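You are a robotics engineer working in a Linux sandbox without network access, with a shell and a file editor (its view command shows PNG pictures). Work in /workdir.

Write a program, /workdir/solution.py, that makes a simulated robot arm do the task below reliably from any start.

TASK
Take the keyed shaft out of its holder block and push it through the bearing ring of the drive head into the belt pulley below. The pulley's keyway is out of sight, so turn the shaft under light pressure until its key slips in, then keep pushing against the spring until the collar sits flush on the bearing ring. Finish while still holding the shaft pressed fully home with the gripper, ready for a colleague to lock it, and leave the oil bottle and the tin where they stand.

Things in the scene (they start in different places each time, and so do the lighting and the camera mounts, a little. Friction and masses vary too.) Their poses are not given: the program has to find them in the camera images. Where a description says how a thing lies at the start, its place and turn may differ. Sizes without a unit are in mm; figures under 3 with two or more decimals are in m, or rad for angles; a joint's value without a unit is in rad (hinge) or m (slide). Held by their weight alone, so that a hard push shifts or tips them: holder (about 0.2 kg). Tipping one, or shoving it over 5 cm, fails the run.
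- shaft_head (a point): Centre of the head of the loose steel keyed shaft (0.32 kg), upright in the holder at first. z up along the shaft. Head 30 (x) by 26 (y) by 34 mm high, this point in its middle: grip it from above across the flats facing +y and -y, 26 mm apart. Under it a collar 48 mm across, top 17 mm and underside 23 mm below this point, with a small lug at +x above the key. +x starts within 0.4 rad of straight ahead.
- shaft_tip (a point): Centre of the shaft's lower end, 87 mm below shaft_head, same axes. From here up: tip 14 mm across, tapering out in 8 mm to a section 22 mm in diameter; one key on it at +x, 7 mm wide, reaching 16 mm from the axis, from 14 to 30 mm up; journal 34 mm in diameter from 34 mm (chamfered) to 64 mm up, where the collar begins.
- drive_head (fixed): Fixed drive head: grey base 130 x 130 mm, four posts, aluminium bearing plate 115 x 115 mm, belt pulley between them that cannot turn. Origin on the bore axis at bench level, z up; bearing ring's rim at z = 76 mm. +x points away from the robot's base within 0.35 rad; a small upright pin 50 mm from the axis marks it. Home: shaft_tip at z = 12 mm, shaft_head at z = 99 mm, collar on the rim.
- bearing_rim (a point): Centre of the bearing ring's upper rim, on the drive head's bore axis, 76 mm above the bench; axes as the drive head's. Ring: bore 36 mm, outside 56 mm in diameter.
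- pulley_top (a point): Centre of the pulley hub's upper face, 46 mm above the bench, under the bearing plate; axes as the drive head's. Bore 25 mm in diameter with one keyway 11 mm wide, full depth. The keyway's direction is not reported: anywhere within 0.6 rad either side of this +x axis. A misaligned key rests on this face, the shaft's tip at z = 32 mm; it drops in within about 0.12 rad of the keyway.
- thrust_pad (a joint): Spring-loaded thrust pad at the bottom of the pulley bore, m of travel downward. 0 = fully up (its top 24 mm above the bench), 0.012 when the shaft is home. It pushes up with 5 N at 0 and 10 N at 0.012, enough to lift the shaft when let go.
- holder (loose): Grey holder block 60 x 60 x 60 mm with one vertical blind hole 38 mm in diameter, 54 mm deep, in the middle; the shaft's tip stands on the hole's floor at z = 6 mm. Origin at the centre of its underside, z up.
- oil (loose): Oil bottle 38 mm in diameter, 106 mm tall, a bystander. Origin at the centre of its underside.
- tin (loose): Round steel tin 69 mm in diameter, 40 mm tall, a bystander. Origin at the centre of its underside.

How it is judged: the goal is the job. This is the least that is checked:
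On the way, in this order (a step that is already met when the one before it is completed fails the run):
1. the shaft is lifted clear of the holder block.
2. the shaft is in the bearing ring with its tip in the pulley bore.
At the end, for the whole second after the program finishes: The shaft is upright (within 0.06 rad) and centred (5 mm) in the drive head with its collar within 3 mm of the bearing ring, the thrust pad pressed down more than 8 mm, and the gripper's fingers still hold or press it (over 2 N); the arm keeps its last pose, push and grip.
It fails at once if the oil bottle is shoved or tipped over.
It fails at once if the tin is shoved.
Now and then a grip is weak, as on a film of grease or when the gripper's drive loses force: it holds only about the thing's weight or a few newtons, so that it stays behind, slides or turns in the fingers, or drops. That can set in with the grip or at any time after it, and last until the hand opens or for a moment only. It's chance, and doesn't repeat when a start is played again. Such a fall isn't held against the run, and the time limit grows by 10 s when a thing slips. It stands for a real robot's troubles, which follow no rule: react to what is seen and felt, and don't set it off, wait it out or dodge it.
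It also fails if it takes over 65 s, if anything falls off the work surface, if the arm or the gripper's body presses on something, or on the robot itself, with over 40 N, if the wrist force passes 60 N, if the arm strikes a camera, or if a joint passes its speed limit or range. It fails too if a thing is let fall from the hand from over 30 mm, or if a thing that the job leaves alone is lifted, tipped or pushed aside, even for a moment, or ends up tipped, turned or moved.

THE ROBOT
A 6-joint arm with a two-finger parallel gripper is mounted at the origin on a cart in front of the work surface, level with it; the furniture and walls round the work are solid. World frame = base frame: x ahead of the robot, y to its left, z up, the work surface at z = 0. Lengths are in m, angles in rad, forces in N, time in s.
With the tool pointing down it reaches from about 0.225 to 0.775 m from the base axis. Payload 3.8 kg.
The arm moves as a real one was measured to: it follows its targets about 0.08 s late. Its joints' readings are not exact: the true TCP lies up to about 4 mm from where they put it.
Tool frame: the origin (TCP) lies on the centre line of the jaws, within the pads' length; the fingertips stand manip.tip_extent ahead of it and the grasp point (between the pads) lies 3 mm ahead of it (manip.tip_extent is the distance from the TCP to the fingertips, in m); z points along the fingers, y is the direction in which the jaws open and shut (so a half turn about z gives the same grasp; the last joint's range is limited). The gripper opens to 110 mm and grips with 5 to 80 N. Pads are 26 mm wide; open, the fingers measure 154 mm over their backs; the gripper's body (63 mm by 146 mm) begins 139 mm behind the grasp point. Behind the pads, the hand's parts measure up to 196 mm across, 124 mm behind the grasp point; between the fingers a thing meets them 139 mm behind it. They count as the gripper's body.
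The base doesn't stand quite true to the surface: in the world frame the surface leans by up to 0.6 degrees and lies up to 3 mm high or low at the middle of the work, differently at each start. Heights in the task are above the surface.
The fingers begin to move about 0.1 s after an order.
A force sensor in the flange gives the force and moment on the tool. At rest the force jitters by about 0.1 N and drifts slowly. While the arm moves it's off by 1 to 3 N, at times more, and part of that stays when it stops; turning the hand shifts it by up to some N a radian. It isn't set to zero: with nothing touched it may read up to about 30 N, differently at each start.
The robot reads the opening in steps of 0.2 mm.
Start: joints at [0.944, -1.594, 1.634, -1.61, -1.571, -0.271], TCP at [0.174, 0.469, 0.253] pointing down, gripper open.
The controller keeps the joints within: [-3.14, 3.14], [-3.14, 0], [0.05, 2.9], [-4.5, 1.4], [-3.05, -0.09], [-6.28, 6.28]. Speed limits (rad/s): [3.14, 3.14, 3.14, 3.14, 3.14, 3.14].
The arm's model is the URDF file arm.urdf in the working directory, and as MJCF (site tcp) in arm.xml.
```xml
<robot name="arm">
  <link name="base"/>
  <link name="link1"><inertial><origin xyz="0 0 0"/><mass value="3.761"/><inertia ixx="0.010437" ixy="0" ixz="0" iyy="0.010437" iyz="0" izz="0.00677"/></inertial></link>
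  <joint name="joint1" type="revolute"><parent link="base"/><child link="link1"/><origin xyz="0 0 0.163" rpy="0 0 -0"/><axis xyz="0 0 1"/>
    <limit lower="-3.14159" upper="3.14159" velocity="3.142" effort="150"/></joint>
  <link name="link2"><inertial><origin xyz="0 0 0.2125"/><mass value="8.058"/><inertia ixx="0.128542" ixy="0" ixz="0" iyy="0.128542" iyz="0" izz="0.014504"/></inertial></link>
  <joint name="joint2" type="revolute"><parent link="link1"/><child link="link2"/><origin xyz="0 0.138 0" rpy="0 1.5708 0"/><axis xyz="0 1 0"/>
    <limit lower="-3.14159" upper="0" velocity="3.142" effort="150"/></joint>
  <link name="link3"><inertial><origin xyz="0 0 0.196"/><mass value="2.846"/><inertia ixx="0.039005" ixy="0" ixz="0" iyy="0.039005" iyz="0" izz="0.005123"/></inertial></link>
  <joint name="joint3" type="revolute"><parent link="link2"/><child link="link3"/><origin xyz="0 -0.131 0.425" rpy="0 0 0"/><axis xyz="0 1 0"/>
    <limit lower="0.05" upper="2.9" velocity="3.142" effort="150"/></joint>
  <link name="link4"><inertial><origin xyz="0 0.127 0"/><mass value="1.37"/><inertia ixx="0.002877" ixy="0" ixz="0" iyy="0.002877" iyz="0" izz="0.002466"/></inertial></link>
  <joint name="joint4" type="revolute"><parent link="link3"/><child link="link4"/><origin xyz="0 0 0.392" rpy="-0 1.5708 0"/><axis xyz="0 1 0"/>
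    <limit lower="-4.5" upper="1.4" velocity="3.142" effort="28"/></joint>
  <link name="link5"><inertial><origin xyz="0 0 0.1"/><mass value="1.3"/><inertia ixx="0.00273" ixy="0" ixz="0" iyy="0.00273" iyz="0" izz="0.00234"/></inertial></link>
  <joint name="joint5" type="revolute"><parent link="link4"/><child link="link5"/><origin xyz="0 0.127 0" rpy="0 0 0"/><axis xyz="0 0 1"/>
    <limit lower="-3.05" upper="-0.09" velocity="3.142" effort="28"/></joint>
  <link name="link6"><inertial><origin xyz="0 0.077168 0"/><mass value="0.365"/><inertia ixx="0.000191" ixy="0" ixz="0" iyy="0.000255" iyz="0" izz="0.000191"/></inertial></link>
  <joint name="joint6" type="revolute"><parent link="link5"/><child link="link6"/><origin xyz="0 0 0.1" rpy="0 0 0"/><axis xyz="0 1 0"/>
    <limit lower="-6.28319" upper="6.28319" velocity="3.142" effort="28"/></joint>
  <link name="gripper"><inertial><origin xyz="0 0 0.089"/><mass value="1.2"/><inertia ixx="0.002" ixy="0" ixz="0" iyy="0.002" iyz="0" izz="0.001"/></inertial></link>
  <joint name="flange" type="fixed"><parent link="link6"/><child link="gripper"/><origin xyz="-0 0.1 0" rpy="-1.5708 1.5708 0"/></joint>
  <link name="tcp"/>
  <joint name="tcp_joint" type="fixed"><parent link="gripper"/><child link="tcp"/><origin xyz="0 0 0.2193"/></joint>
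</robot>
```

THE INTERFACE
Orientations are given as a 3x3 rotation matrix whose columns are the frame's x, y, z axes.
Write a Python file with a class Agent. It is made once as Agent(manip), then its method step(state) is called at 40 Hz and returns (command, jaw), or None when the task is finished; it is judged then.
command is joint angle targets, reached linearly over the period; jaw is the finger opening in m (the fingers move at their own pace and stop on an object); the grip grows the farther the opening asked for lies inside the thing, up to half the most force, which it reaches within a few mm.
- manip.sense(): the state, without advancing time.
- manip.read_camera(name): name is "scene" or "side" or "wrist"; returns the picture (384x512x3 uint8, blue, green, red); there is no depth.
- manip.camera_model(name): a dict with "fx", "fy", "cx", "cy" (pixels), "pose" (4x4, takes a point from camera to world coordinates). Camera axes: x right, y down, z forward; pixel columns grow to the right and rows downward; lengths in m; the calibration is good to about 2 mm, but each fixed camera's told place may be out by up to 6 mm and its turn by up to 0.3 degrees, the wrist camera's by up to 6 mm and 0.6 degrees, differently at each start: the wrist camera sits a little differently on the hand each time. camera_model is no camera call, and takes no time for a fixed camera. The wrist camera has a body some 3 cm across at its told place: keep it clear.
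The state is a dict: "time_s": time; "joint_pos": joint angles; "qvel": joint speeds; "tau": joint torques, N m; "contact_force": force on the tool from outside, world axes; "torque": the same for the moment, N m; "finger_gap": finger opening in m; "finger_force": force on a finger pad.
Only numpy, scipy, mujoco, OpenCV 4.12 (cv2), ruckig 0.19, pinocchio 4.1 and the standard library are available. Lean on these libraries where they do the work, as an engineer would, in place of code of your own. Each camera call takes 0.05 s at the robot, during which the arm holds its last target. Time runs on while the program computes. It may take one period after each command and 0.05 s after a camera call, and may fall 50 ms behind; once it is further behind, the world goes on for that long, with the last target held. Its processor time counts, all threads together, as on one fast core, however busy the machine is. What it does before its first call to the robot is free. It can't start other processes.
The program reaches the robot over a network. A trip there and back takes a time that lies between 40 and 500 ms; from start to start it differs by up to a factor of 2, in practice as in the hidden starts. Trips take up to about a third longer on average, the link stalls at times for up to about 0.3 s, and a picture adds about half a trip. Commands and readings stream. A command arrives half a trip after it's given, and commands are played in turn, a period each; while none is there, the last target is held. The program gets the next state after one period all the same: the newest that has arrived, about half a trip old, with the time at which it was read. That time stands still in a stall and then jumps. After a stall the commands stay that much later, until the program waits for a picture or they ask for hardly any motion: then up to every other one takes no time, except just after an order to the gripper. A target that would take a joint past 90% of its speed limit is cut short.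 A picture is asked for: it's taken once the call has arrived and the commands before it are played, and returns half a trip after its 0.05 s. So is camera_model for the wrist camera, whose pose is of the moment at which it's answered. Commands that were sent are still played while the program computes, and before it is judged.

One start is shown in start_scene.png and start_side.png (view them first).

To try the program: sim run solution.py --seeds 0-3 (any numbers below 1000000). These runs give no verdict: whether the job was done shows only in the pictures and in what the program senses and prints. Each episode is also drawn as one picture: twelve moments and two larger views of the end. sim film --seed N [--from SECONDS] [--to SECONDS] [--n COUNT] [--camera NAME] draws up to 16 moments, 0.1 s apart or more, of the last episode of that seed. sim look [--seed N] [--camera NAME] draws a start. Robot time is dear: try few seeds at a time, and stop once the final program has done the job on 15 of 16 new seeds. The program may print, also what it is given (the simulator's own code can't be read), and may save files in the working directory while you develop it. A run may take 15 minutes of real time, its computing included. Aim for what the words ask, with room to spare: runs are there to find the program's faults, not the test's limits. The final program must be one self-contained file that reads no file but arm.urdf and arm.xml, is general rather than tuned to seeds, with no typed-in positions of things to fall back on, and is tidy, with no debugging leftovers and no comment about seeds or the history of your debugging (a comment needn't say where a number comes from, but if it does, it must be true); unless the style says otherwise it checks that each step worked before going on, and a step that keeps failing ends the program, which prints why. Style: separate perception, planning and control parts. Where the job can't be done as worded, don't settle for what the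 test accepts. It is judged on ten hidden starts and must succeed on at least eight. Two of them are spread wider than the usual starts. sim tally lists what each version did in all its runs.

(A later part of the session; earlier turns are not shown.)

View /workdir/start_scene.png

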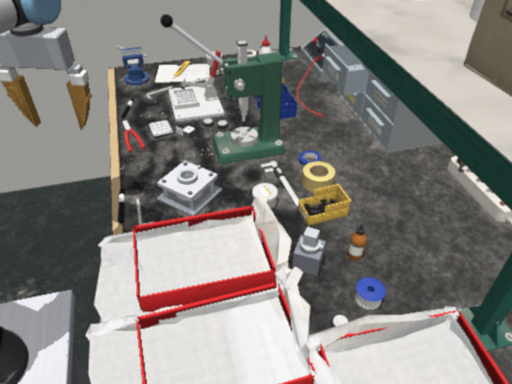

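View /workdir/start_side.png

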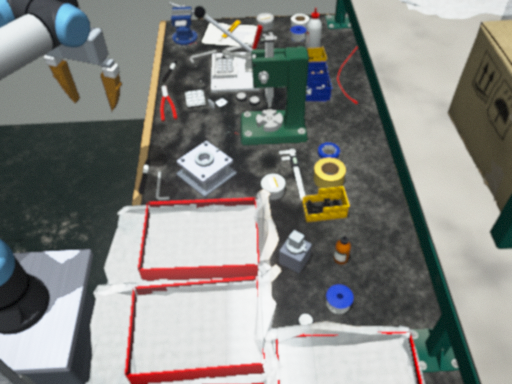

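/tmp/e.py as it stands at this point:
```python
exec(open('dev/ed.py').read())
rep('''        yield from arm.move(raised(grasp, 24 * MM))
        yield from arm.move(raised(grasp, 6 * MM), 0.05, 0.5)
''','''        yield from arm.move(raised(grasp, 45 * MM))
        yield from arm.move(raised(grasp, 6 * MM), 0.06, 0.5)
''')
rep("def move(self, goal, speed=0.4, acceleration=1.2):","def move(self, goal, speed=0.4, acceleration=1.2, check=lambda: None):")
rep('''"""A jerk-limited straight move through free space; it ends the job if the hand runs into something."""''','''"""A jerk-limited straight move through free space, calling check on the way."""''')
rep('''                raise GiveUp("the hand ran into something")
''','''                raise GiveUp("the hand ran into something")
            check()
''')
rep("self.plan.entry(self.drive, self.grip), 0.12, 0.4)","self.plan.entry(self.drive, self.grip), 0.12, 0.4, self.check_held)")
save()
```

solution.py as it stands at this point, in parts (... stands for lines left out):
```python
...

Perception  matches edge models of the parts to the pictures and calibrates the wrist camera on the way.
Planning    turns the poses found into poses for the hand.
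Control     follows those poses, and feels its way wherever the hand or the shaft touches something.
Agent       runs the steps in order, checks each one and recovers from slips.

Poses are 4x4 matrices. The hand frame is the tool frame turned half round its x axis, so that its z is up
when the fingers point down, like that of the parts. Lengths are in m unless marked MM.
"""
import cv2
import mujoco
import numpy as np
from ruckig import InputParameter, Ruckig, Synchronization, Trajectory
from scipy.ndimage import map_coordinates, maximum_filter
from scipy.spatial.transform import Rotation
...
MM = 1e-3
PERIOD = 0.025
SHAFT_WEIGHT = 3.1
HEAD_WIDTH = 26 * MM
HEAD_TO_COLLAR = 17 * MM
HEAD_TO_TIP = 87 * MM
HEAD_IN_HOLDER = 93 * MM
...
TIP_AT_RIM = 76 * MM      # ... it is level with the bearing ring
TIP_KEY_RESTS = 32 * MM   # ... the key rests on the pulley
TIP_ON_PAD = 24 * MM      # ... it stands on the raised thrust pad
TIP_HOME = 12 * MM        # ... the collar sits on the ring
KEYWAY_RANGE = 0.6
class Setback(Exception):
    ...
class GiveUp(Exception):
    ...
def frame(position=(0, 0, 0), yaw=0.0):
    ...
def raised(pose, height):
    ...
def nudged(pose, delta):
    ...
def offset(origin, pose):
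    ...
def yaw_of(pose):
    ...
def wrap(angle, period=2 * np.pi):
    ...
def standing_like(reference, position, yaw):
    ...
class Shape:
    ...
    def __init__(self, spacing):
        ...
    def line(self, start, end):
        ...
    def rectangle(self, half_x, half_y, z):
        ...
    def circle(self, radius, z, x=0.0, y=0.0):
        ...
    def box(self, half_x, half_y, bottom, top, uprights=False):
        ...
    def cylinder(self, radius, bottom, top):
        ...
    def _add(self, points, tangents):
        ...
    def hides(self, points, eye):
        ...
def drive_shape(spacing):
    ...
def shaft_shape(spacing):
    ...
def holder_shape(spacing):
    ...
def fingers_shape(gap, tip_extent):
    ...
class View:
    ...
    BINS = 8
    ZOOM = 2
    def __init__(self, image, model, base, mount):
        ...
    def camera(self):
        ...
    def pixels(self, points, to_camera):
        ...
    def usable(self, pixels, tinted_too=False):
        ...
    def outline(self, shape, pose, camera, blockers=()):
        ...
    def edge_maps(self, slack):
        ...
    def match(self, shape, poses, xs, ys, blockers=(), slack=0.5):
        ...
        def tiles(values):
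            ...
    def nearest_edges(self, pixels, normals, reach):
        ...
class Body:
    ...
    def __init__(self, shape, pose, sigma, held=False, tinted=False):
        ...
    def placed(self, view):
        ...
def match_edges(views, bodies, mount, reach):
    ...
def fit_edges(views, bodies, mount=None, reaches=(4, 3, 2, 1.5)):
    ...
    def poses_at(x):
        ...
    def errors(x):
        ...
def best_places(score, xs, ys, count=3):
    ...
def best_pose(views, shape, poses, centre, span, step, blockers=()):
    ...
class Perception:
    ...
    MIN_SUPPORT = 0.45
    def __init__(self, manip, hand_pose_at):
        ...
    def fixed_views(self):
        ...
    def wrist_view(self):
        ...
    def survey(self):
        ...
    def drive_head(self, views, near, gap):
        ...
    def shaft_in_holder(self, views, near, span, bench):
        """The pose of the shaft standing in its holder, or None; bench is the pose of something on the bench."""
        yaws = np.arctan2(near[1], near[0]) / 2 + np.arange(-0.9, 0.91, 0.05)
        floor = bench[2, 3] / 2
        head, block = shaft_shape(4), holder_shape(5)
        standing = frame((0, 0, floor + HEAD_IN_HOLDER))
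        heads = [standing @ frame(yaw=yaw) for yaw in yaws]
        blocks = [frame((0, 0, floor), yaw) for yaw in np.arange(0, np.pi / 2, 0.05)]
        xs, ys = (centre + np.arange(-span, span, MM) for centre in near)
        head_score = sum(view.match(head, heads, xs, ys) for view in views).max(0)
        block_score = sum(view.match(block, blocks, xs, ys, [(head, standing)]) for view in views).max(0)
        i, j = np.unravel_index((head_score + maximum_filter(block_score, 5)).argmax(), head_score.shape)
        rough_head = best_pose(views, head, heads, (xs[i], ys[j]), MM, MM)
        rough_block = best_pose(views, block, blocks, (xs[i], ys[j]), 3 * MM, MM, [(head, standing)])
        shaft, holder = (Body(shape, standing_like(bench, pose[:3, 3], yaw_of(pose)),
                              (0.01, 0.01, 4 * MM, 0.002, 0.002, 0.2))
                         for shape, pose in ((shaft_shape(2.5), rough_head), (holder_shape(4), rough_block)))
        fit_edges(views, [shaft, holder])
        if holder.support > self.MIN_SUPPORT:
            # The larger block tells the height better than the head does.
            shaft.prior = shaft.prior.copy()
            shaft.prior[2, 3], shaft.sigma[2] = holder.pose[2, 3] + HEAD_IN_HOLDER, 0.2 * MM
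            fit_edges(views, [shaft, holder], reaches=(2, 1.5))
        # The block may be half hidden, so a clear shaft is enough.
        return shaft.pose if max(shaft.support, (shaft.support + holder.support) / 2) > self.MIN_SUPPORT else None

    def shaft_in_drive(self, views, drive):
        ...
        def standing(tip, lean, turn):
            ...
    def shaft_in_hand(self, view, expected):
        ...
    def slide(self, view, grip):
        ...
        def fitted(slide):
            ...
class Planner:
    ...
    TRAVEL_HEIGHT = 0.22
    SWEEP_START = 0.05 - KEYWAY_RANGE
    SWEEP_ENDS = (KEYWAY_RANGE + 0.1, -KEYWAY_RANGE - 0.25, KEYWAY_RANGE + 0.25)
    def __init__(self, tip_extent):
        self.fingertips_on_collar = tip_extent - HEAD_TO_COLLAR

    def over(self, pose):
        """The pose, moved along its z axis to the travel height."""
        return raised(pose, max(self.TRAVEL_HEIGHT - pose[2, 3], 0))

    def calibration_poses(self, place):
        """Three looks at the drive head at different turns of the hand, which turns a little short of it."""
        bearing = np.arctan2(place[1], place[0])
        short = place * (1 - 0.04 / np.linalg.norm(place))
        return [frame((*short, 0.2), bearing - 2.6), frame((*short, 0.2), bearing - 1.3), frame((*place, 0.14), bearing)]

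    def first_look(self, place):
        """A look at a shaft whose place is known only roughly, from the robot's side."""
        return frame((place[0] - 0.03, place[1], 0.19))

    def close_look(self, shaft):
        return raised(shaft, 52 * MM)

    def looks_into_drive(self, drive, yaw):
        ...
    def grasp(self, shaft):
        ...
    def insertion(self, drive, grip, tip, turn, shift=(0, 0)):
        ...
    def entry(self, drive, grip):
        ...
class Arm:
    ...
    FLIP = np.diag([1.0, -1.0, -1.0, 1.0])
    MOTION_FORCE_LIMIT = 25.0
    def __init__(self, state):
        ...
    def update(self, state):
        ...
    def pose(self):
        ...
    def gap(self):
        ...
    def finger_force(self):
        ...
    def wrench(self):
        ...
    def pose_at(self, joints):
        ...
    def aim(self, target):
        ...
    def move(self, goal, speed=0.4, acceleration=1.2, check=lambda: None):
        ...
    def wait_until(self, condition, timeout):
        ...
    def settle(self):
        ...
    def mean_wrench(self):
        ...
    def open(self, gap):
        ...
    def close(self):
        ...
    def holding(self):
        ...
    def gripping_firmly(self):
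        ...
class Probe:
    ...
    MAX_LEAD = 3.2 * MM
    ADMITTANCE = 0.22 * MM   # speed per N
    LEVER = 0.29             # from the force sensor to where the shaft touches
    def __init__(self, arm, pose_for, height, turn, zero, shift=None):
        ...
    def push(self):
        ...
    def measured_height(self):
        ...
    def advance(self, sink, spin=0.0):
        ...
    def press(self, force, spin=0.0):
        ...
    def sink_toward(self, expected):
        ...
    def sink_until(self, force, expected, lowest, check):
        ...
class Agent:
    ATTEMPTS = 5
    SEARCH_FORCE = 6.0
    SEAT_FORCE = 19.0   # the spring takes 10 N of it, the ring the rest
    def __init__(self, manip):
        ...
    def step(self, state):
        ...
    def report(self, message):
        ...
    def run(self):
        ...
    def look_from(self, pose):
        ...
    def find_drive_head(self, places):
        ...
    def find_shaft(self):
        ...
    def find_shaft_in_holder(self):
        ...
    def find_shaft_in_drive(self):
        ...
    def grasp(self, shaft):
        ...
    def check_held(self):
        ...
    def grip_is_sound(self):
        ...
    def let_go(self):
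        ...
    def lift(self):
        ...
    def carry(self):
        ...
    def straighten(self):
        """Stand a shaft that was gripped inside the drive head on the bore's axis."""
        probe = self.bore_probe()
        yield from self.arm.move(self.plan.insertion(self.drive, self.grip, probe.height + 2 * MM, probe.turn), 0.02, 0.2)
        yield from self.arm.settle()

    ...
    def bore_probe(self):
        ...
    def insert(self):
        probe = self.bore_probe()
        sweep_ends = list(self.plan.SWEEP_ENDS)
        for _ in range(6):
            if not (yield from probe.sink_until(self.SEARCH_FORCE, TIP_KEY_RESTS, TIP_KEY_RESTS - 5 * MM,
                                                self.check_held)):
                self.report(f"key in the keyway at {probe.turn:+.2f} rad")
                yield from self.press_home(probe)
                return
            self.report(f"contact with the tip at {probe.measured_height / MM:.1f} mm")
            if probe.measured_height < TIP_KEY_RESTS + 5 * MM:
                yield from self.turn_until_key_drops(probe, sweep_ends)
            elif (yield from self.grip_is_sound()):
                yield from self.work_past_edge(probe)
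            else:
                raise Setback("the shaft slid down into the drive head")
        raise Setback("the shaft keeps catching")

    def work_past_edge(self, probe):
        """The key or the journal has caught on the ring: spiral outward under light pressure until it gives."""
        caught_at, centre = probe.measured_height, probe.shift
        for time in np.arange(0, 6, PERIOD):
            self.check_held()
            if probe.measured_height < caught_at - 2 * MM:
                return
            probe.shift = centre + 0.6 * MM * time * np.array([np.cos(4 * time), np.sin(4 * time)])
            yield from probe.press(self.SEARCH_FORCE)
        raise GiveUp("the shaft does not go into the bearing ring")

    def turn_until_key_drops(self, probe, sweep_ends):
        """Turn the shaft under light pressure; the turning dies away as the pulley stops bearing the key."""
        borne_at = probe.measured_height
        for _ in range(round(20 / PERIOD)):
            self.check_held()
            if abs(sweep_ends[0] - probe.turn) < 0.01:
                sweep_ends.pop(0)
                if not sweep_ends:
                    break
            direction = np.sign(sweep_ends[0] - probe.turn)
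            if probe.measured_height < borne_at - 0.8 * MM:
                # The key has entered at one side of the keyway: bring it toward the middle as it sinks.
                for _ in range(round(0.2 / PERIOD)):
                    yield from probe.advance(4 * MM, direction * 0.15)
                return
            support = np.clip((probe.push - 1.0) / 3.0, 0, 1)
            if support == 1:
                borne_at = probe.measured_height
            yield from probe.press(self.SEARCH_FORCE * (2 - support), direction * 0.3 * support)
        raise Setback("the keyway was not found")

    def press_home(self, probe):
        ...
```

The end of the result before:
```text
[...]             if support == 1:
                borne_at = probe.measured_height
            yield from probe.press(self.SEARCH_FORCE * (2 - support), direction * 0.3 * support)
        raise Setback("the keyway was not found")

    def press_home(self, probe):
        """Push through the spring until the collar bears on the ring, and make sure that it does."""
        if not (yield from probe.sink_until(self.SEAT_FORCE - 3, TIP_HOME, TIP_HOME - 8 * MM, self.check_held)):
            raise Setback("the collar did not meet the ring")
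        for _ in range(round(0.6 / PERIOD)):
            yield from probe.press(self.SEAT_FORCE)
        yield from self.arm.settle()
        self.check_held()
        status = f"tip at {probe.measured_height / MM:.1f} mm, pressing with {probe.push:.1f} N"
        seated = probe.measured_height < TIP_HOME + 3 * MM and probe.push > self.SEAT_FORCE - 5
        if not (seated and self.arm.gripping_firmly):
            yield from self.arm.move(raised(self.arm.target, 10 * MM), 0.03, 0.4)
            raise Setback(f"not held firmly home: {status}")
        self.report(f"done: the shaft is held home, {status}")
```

```bash
cd /workdir; cat > /tmp/e.py <<'E'
exec(open('dev/ed.py').read())
between('    def work_past_edge','    def turn_until','''    def step_off_rim(self, probe):
        """The key, which has the least room, has caught on the ring: lift off and step away from it."""
        probe.height = probe.measured_height + 2 * MM
        probe.shift = probe.shift - 1.5 * MM * np.array([np.cos(probe.turn), np.sin(probe.turn)])
        yield from self.arm.move(probe.pose_for(probe.height, probe.turn, probe.shift), 0.02, 0.2)
        yield from self.arm.settle()

''')
rep("self.work_past_edge(probe)","self.step_off_rim(probe)")
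rep('raise Setback("the shaft keeps catching")','raise GiveUp("the shaft keeps catching in the drive head")')
between('    def calibration_poses','    def first_look','''    def calibration_poses(self, place):
        """Three looks at the drive head at different turns of the hand, which does its turning short of it."""
        bearing = np.arctan2(place[1], place[0])
        outward = place / np.linalg.norm(place)
        return [frame((*(place - short * outward), height), bearing + turn)
                for short, height, turn in ((0.07, 0.2, -2.6), (0.04, 0.2, -1.3), (0, 0.14, 0))]

''')
rep('''        yield from self.arm.move(self.plan.insertion(self.drive, self.grip, probe.height + 2 * MM, probe.turn), 0.02, 0.2)
''','''        yield from self.arm.move(probe.pose_for(probe.height + 2 * MM, probe.turn), 0.02, 0.2)
''')
rep("        floor = bench[2, 3] / 2\n","        floor = bench[2, 3] / 2   # between the nominal level and the one found elsewhere\n")
rep("Lengths are in m unless marked MM.","Lengths are in m, except in the edge models.")
save()
E
python /tmp/e.py; cat solution.py dev/wrap.py dev/fA.py > dev/tryA.py; sim run dev/tryA.py --seeds 124; wc -l solution.py; md5sum solution.py
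```

```text
seed 124: ran (30.32 s, 2.11 s of it while the program computed)
  peaks (forces smoothed over 0.04 s; joint_speed as a share of its limit): {'wrist_N': 18.18, 'joint_speed': 0.57}
  printed:
    id 49021
      6.1 s  drive head at [ 0.4295  0.4419 -0.0017] [[0.88], [0.88, 0.7]]
      9.9 s  shaft in the holder at [0.676  0.0871 0.0895] [[0.58, 0.6], [0.56, 0.6], [0.62, 0.6], [0.59, 0.6]]
     13.8 s  gripped; the collar was felt -1.0 mm from where it was seen [[0.89]]
     19.6 s  contact with the tip at 63.6 mm [[0.88], [0.84]]
     22.9 s  contact with the tip at 33.9 mm [[0.72]]
     26.7 s  key in the keyway at +0.08 rad []
     28.9 s  done: the shaft is held home, tip at 13.5 mm, pressing with 17.2 N []
seed 124 drawn, picture: /workdir/pics/film_58_124.png
1 run
963 solution.py
21e16ea6c5264ff2b1a5a92d3226e3c2  solution.py
```

```bash
cd /workdir; sim run solution.py --seeds 2000-2007 | grep -v drawn
```

```text
seed 2000: ran (30.21 s, 2.04 s of it while the program computed)
  peaks (forces smoothed over 0.04 s; joint_speed as a share of its limit): {'wrist_N': 17.97, 'joint_speed': 0.57}
  printed:
      6.3 s  drive head at [ 0.5158  0.4041 -0.0023]
     10.3 s  shaft in the holder at [ 0.6752 -0.0695  0.0955]
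     13.9 s  gripped; the collar was felt +0.1 mm from where it was seen
     22.3 s  contact with the tip at 34.0 mm
     25.5 s  key in the keyway at -0.16 rad
     28.8 s  done: the shaft is held home, tip at 13.8 mm, pressing with 18.5 N
seed 2001: ran (33.03 s, 2.1 s of it while the program computed)
  peaks (forces smoothed over 0.04 s; joint_speed as a share of its limit): {'wrist_N': 18.43, 'joint_speed': 0.57}
  printed:
      6.2 s  drive head at [ 0.4348  0.4785 -0.0069]
     10.3 s  shaft in the holder at [0.6709 0.0489 0.0909]
     14.8 s  gripped; the collar was felt -1.0 mm from where it was seen
     23.2 s  contact with the tip at 33.0 mm
     27.9 s  key in the keyway at +0.33 rad
     31.7 s  done: the shaft is held home, tip at 12.6 mm, pressing with 18.7 N
seed 2002: ran (27.35 s, 2.23 s of it while the program computed)
  peaks (forces smoothed over 0.04 s; joint_speed as a share of its limit): {'wrist_N': 16.92, 'joint_speed': 0.56}
  printed:
      6.6 s  drive head at [ 0.5183  0.3773 -0.0012]
     10.1 s  shaft in the holder at [0.6956 0.1388 0.0929]
     14.1 s  gripped; the collar was felt -1.0 mm from where it was seen
     23.6 s  key in the keyway at -0.55 rad
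     25.9 s  done: the shaft is held home, tip at 13.3 mm, pressing with 18.9 N
seed 2003: ran (29.99 s, 2.07 s of it while the program computed)
  peaks (forces smoothed over 0.04 s; joint_speed as a share of its limit): {'wrist_N': 19.04, 'joint_speed': 0.57}
  printed:
      6.7 s  drive head at [ 0.5208  0.3831 -0.0064]
     10.4 s  shaft in the holder at [0.6743 0.0995 0.0894]
     14.3 s  gripped; the collar was felt -0.2 mm from where it was seen
     22.9 s  contact with the tip at 33.2 mm
     25.1 s  key in the keyway at -0.36 rad
     28.6 s  done: the shaft is held home, tip at 13.2 mm, pressing with 18.1 N
seed 2004: ran (30.7 s, 2.16 s of it while the program computed)
  peaks (forces smoothed over 0.04 s; joint_speed as a share of its limit): {'wrist_N': 17.06, 'joint_speed': 0.57}
  printed:
      6.3 s  drive head at [ 0.4796  0.4377 -0.0005]
     10.2 s  shaft in the holder at [0.6747 0.1005 0.0936]
     14.5 s  gripped; the collar was felt -1.4 mm from where it was seen
     22.7 s  contact with the tip at 33.6 mm
     26.0 s  key in the keyway at -0.02 rad
     29.3 s  done: the shaft is held home, tip at 13.2 mm, pressing with 18.4 N
seed 2005: ran (31.22 s, 2.06 s of it while the program computed)
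  peaks (forces smoothed over 0.04 s; joint_speed as a share of its limit): {'wrist_N': 17.29, 'joint_speed': 0.57}
  printed:
      6.3 s  drive head at [ 0.4711  0.4279 -0.003 ]
     10.1 s  shaft in the holder at [0.6783 0.0948 0.0903]
     14.1 s  gripped; the collar was felt -0.7 mm from where it was seen
     22.2 s  contact with the tip at 33.5 mm
     26.3 s  key in the keyway at +0.16 rad
     29.8 s  done: the shaft is held home, tip at 13.1 mm, pressing with 18.2 N
seed 2006: ran (37.63 s, 2.08 s of it while the program computed)
  peaks (forces smoothed over 0.04 s; joint_speed as a share of its limit): {'wrist_N': 17.56, 'joint_speed': 0.57}
  printed:
      6.0 s  drive head at [ 0.4115  0.4517 -0.0064]
      9.8 s  shaft in the holder at [0.6718 0.1161 0.0901]
     13.9 s  gripped; the collar was felt -1.4 mm from where it was seen
     18.0 s  the shaft has slid 4 mm in the fingers
     22.2 s  setback: the grip weakened on the way; the shaft is stood in the drive head
     24.6 s  shaft in the drive head at [0.4072 0.4524 0.1126]
     28.8 s  gripped; the collar was felt -1.1 mm from where it was seen
     30.1 s  contact with the tip at 33.1 mm
     32.9 s  key in the keyway at -0.13 rad
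     36.2 s  done: the shaft is held home, tip at 13.0 mm, pressing with 18.5 N
seed 2007: ran (37.27 s, 2.32 s of it while the program computed)
  peaks (forces smoothed over 0.04 s; joint_speed as a share of its limit): {'wrist_N': 16.78, 'joint_speed': 0.57}
  printed:
      6.2 s  drive head at [ 0.4345  0.4587 -0.0023]
     10.5 s  shaft in the holder at [0.6812 0.0222 0.0902]
     14.5 s  gripped; the collar was felt -0.4 mm from where it was seen
     15.6 s  the shaft has slid 20 mm in the fingers
     15.6 s  setback: the grip did not hold when lifting
     19.5 s  shaft in the holder at [0.681  0.0219 0.0901]
     23.4 s  gripped; the collar was felt -0.7 mm from where it was seen
     33.5 s  key in the keyway at -0.55 rad
     35.9 s  done: the shaft is held home, tip at 13.0 mm, pressing with 18.1 N
8 run
```

```bash
cd /workdir; sim run solution.py --seeds 2008-2015 | grep -v drawn; ls -t pics | head -17
```

```text
seed 2008: ran (40.43 s, 2.44 s of it while the program computed)
  peaks (forces smoothed over 0.04 s; joint_speed as a share of its limit): {'wrist_N': 18.52, 'joint_speed': 0.57}
  printed:
      6.2 s  drive head at [ 0.4034  0.4693 -0.0026]
      9.8 s  shaft in the holder at [0.666  0.2486 0.0892]
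     14.3 s  gripped; the collar was felt -0.9 mm from where it was seen
     15.2 s  the shaft has slid 5 mm in the fingers
     16.0 s  setback: the grip did not hold when lifting
     19.0 s  shaft in the holder at [0.6652 0.2487 0.0891]
     23.2 s  gripped; the collar was felt -1.1 mm from where it was seen
     31.5 s  contact with the tip at 32.7 mm
     36.5 s  key in the keyway at +0.48 rad
     39.0 s  done: the shaft is held home, tip at 12.4 mm, pressing with 18.7 N
seed 2009: ran (29.35 s, 2.09 s of it while the program computed)
  peaks (forces smoothed over 0.04 s; joint_speed as a share of its limit): {'wrist_N': 17.2, 'joint_speed': 0.57}
  printed:
      6.4 s  drive head at [ 0.4425  0.4251 -0.    ]
     10.2 s  shaft in the holder at [0.6743 0.0915 0.0916]
     14.8 s  gripped; the collar was felt -1.6 mm from where it was seen
     23.2 s  contact with the tip at 32.9 mm
     25.6 s  key in the keyway at -0.29 rad
     27.9 s  done: the shaft is held home, tip at 12.7 mm, pressing with 18.3 N
seed 2010: ran (29.9 s, 2.02 s of it while the program computed)
  peaks (forces smoothed over 0.04 s; joint_speed as a share of its limit): {'wrist_N': 16.94, 'joint_speed': 0.57}
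  printed:
      6.5 s  drive head at [ 0.4986  0.4091 -0.0063]
     10.3 s  shaft in the holder at [0.6563 0.132  0.0844]
     13.3 s  gripped; the collar was felt +3.6 mm from where it was seen
     21.4 s  contact with the tip at 34.0 mm
     26.3 s  key in the keyway at +0.40 rad
     28.5 s  done: the shaft is held home, tip at 13.7 mm, pressing with 18.3 N
seed 2011: ran (31.41 s, 2.08 s of it while the program computed)
  peaks (forces smoothed over 0.04 s; joint_speed as a share of its limit): {'wrist_N': 17.73, 'joint_speed': 0.57}
  printed:
      5.9 s  drive head at [ 0.3925  0.4732 -0.0017]
     10.1 s  shaft in the holder at [0.6667 0.081  0.0893]
     13.7 s  gripped; the collar was felt -0.2 mm from where it was seen
     21.9 s  contact with the tip at 33.8 mm
     26.8 s  key in the keyway at +0.43 rad
     30.0 s  done: the shaft is held home, tip at 13.4 mm, pressing with 18.8 N
seed 2012: ran (29.91 s, 1.86 s of it while the program computed)
  peaks (forces smoothed over 0.04 s; joint_speed as a share of its limit): {'wrist_N': 17.16, 'joint_speed': 0.57}
  printed:
      6.3 s  drive head at [ 0.5099  0.4334 -0.0044]
      9.9 s  shaft in the holder at [0.6635 0.2346 0.0915]
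     14.1 s  gripped; the collar was felt -1.4 mm from where it was seen
     22.2 s  contact with the tip at 33.2 mm
     25.1 s  key in the keyway at -0.12 rad
     28.5 s  done: the shaft is held home, tip at 12.8 mm, pressing with 18.3 N
seed 2013: ran (30.48 s, 2.06 s of it while the program computed)
  peaks (forces smoothed over 0.04 s; joint_speed as a share of its limit): {'wrist_N': 17.07, 'joint_speed': 0.56}
  printed:
      6.0 s  drive head at [ 0.4628  0.376  -0.001 ]
     10.2 s  shaft in the holder at [ 0.6763 -0.0102  0.0927]
     13.9 s  gripped; the collar was felt -0.1 mm from where it was seen
     21.9 s  contact with the tip at 33.9 mm
     26.9 s  key in the keyway at +0.48 rad
     29.1 s  done: the shaft is held home, tip at 13.6 mm, pressing with 18.3 N
seed 2014: ran (40.26 s, 2.27 s of it while the program computed)
  peaks (forces smoothed over 0.04 s; joint_speed as a share of its limit): {'wrist_N': 19.54, 'joint_speed': 0.57}
  printed:
      6.2 s  drive head at [ 0.4069  0.4966 -0.0013]
     10.1 s  shaft in the holder at [0.6874 0.1564 0.091 ]
     14.2 s  gripped; the collar was felt -0.9 mm from where it was seen
     15.2 s  the shaft has slid 20 mm in the fingers
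     15.2 s  setback: the grip did not hold when lifting
     18.2 s  shaft in the holder at [0.6874 0.1564 0.0908]
     22.3 s  gripped; the collar was felt -1.1 mm from where it was seen
     30.7 s  contact with the tip at 33.3 mm
     35.1 s  key in the keyway at +0.30 rad
     38.8 s  done: the shaft is held home, tip at 12.9 mm, pressing with 19.0 N
seed 2015: ran (38.9 s, 2.24 s of it while the program computed)
  peaks (forces smoothed over 0.04 s; joint_speed as a share of its limit): {'wrist_N': 21.22, 'joint_speed': 0.56}
  printed:
      6.3 s  drive head at [ 0.4229  0.3767 -0.0065]
     10.2 s  shaft in the holder at [0.6727 0.0901 0.09  ]
     14.2 s  gripped; the collar was felt -0.4 mm from where it was seen
     21.7 s  contact with the tip at 39.0 mm
     21.9 s  the shaft has slid 5 mm in the fingers
     21.9 s  setback: the shaft slid down into the drive head
     24.6 s  shaft in the drive head at [0.4193 0.3764 0.1125]
     28.9 s  gripped; the collar was felt -0.8 mm from where it was seen
     30.2 s  contact with the tip at 33.2 mm
     34.9 s  key in the keyway at +0.40 rad
     37.5 s  done: the shaft is held home, tip at 13.2 mm, pressing with 19.3 N
8 run
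film_74_2015.png
film_74_2014.png
film_74_2013.png
film_74_2012.png
film_74_2011.png
film_74_2010.png
film_74_2009.png
film_74_2008.png
film_66_2007.png
film_66_2006.png
film_66_2005.png
film_66_2004.png
film_66_2003.png
film_66_2002.png
film_66_2001.png
film_66_2000.png
film_58_124.png
```

```bash
cd /workdir; python - <<'E'
import cv2,numpy as np,glob
a=[];b=[]
for s in range(2000,2016):
    im=cv2.imread(glob.glob(f'pics/film_*_{s}.png')[0])
    e=cv2.resize(im[675+110:675+250,600+170:600+345],(385,308),interpolation=cv2.INTER_CUBIC);cv2.putText(e,str(s),(5,300),0,.7,(0,255,255),2);a.append(e)
    f,l=im[90:200,130:240],im[450+90:450+200,900+130:900+240]
    e=cv2.resize(np.hstack([f,l]),(440,220),interpolation=cv2.INTER_CUBIC);cv2.putText(e,str(s),(5,212),0,.6,(255,0,0),2);b.append(e)
for n,x in (('a',a),('b',b)): cv2.imwrite(f'/tmp/{n}.png',np.vstack([np.hstack(x[i:i+4]) for i in range(0,16,4)]))
E
sim tally; md5sum solution.py; grep -n -i -E 'seed|debug|todo|pickle' solution.py; awk 'length>120' solution.py
```

View /tmp/a.png

View /tmp/b.png

```text
versions 1-2: 2 runs
version 3, dev/try.py: 1 runs, on seeds 1; peak wrist force 20 N, highest fall 0 mm, largest shift of a thing to be left alone 0 mm
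version 4, dev/try.py: 4 runs, on seeds 2-5; peak wrist force 19 N, highest fall 0 mm, largest shift of a thing to be left alone 2 mm
version 5, dev/try.py: 6 runs, on seeds 4-9; peak wrist force 18 N, highest fall 0 mm, largest shift of a thing to be left alone 0 mm
version 6, dev/snap.py: 32 runs, on seeds 100-131; peak wrist force 0 N, highest fall 0 mm, largest shift of a thing to be left alone 0 mm
version 7, dev/try.py: 6 runs, on seeds 107,110-112,116-117; peak wrist force 20 N, highest fall 0 mm, largest shift of a thing to be left alone 0 mm
version 8, dev/tryA.py: 1 runs, on seeds 120; peak wrist force 19 N, highest fall 0 mm, largest shift of a thing to be left alone 0 mm
version 9, dev/tryB.py: 1 runs, on seeds 121; peak wrist force 26 N, highest fall 24 mm, largest shift of a thing to be left alone 0 mm
version 10, dev/tryC.py: 1 runs, on seeds 122; peak wrist force 18 N, highest fall 3 mm, largest shift of a thing to be left alone 0 mm
version 11, dev/tryB.py: 2 runs, on seeds 121,123; peak wrist force 19 N, highest fall 24 mm, largest shift of a thing to be left alone 0 mm
version 12, dev/tryA.py: 1 runs, on seeds 124; peak wrist force 16 N, highest fall 0 mm, largest shift of a thing to be left alone 0 mm
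version 13, dev/tryA.py: 1 runs, on seeds 124; peak wrist force 18 N, highest fall 0 mm, largest shift of a thing to be left alone 0 mm
version 14, solution.py as it stands: 16 runs, on seeds 2000-2015; peak wrist force 21 N, highest fall 0 mm, largest shift of a thing to be left alone 0 mm
21e16ea6c5264ff2b1a5a92d3226e3c2  solution.py
```

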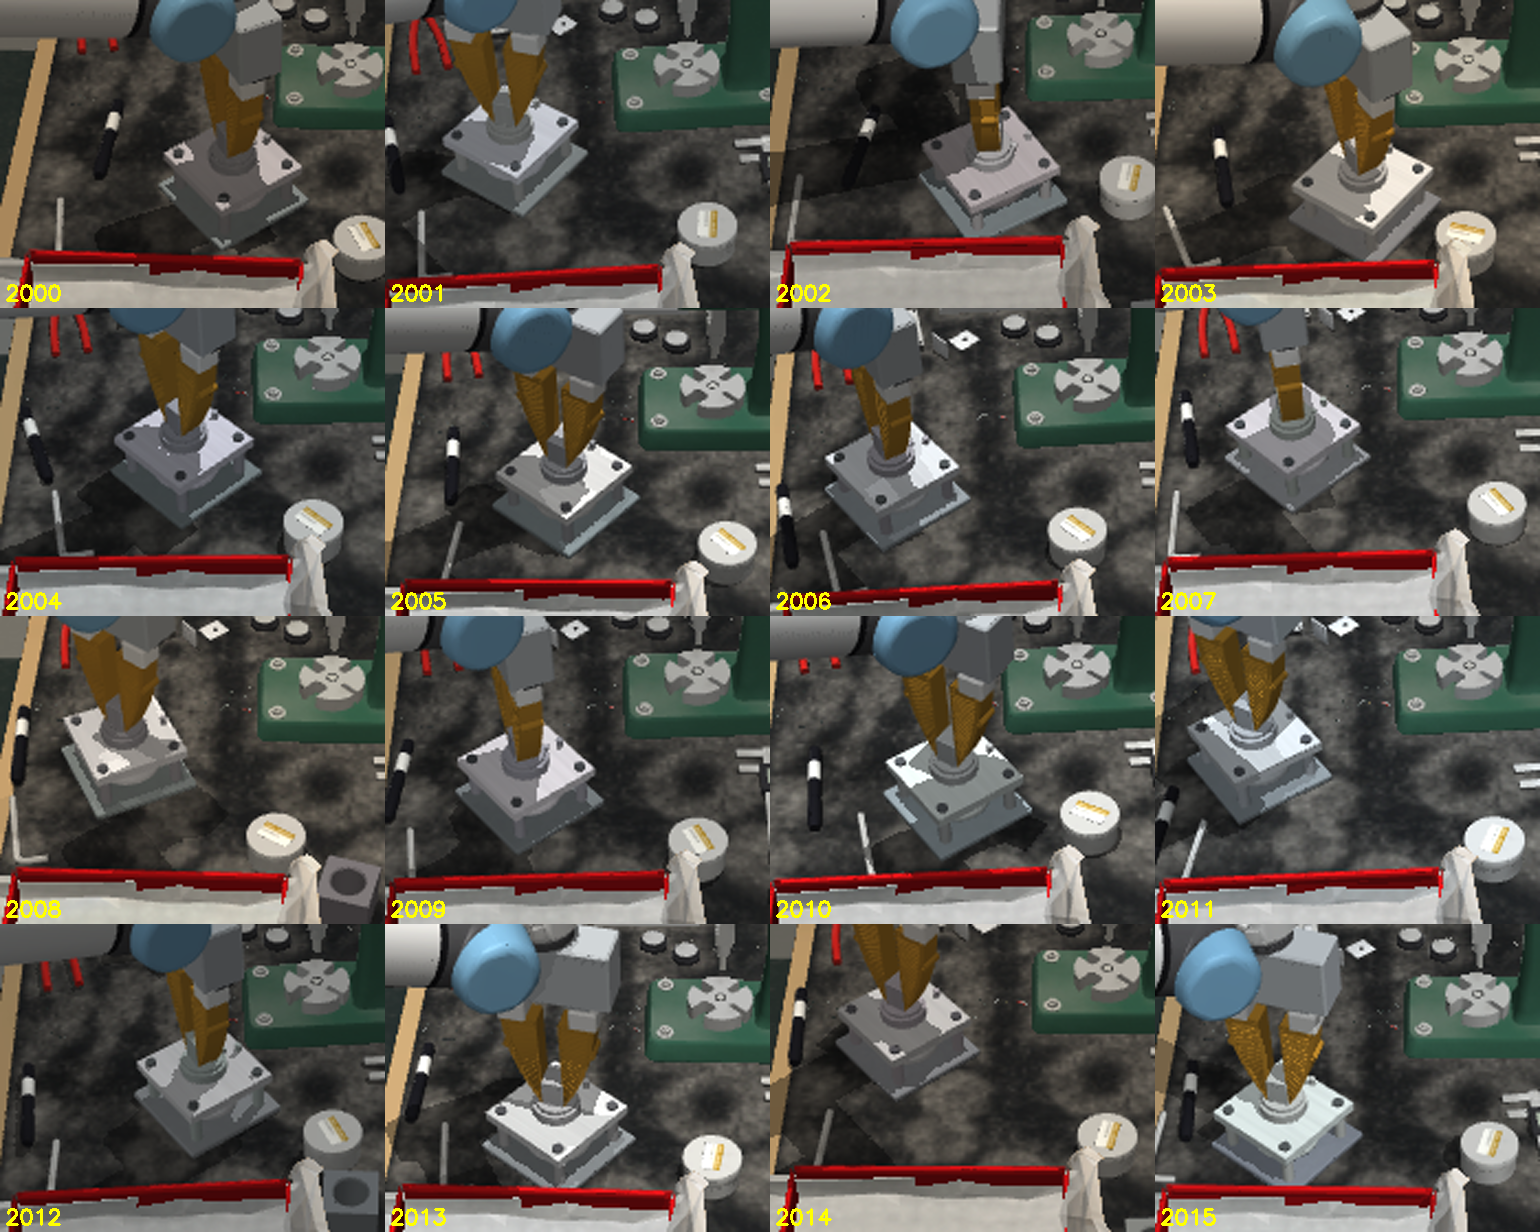

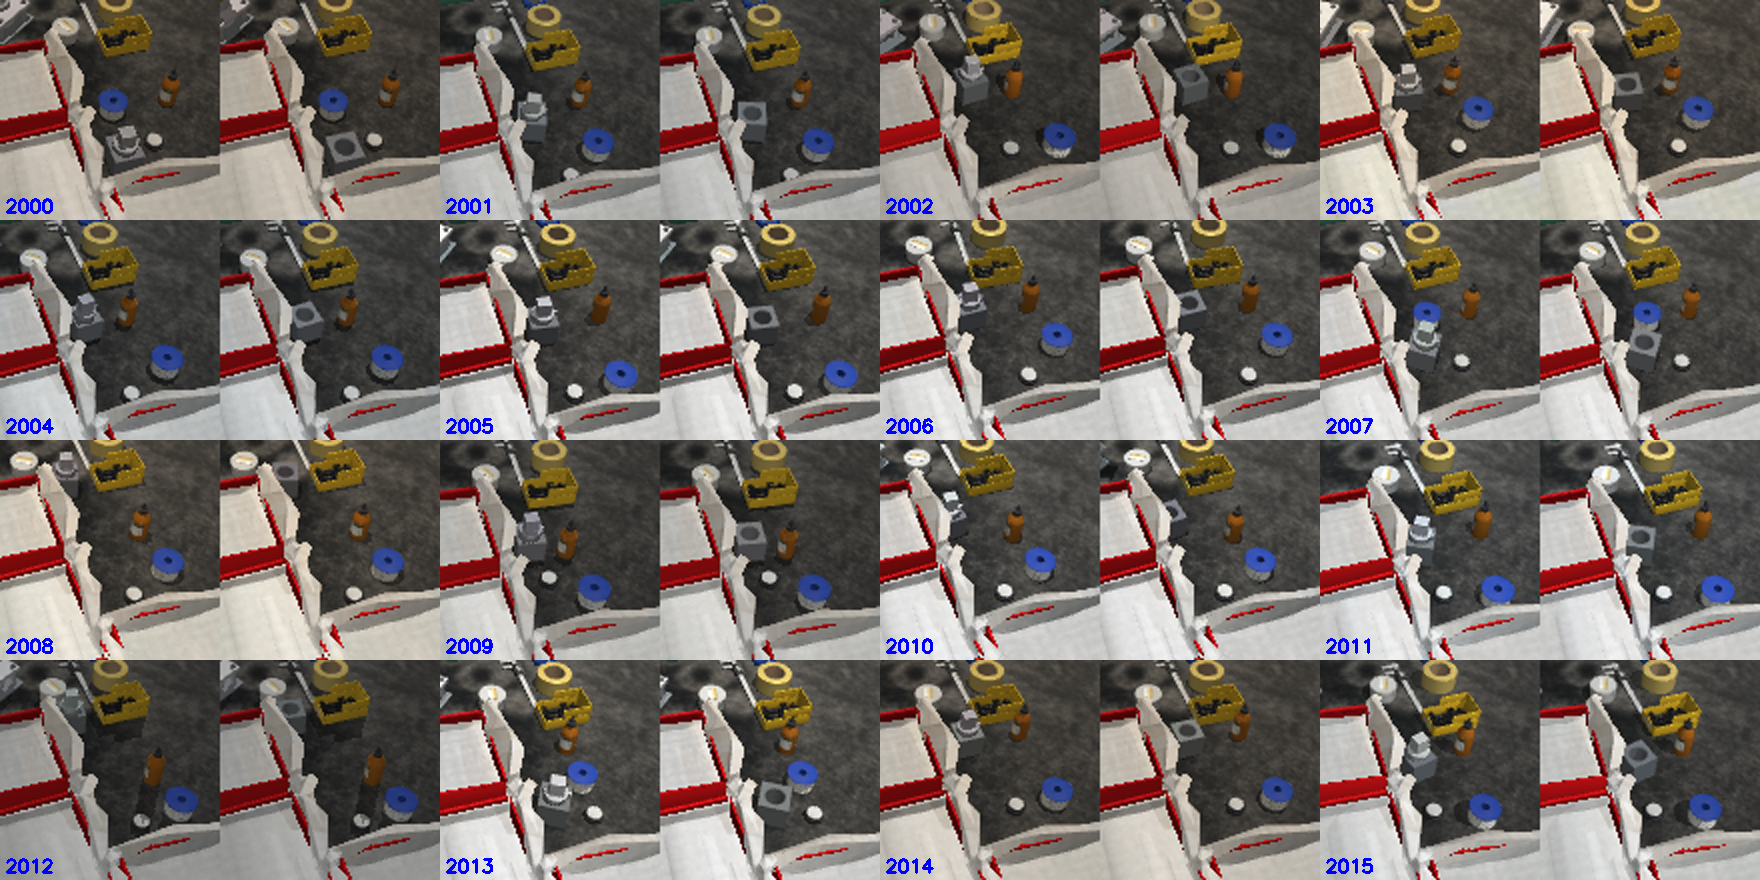

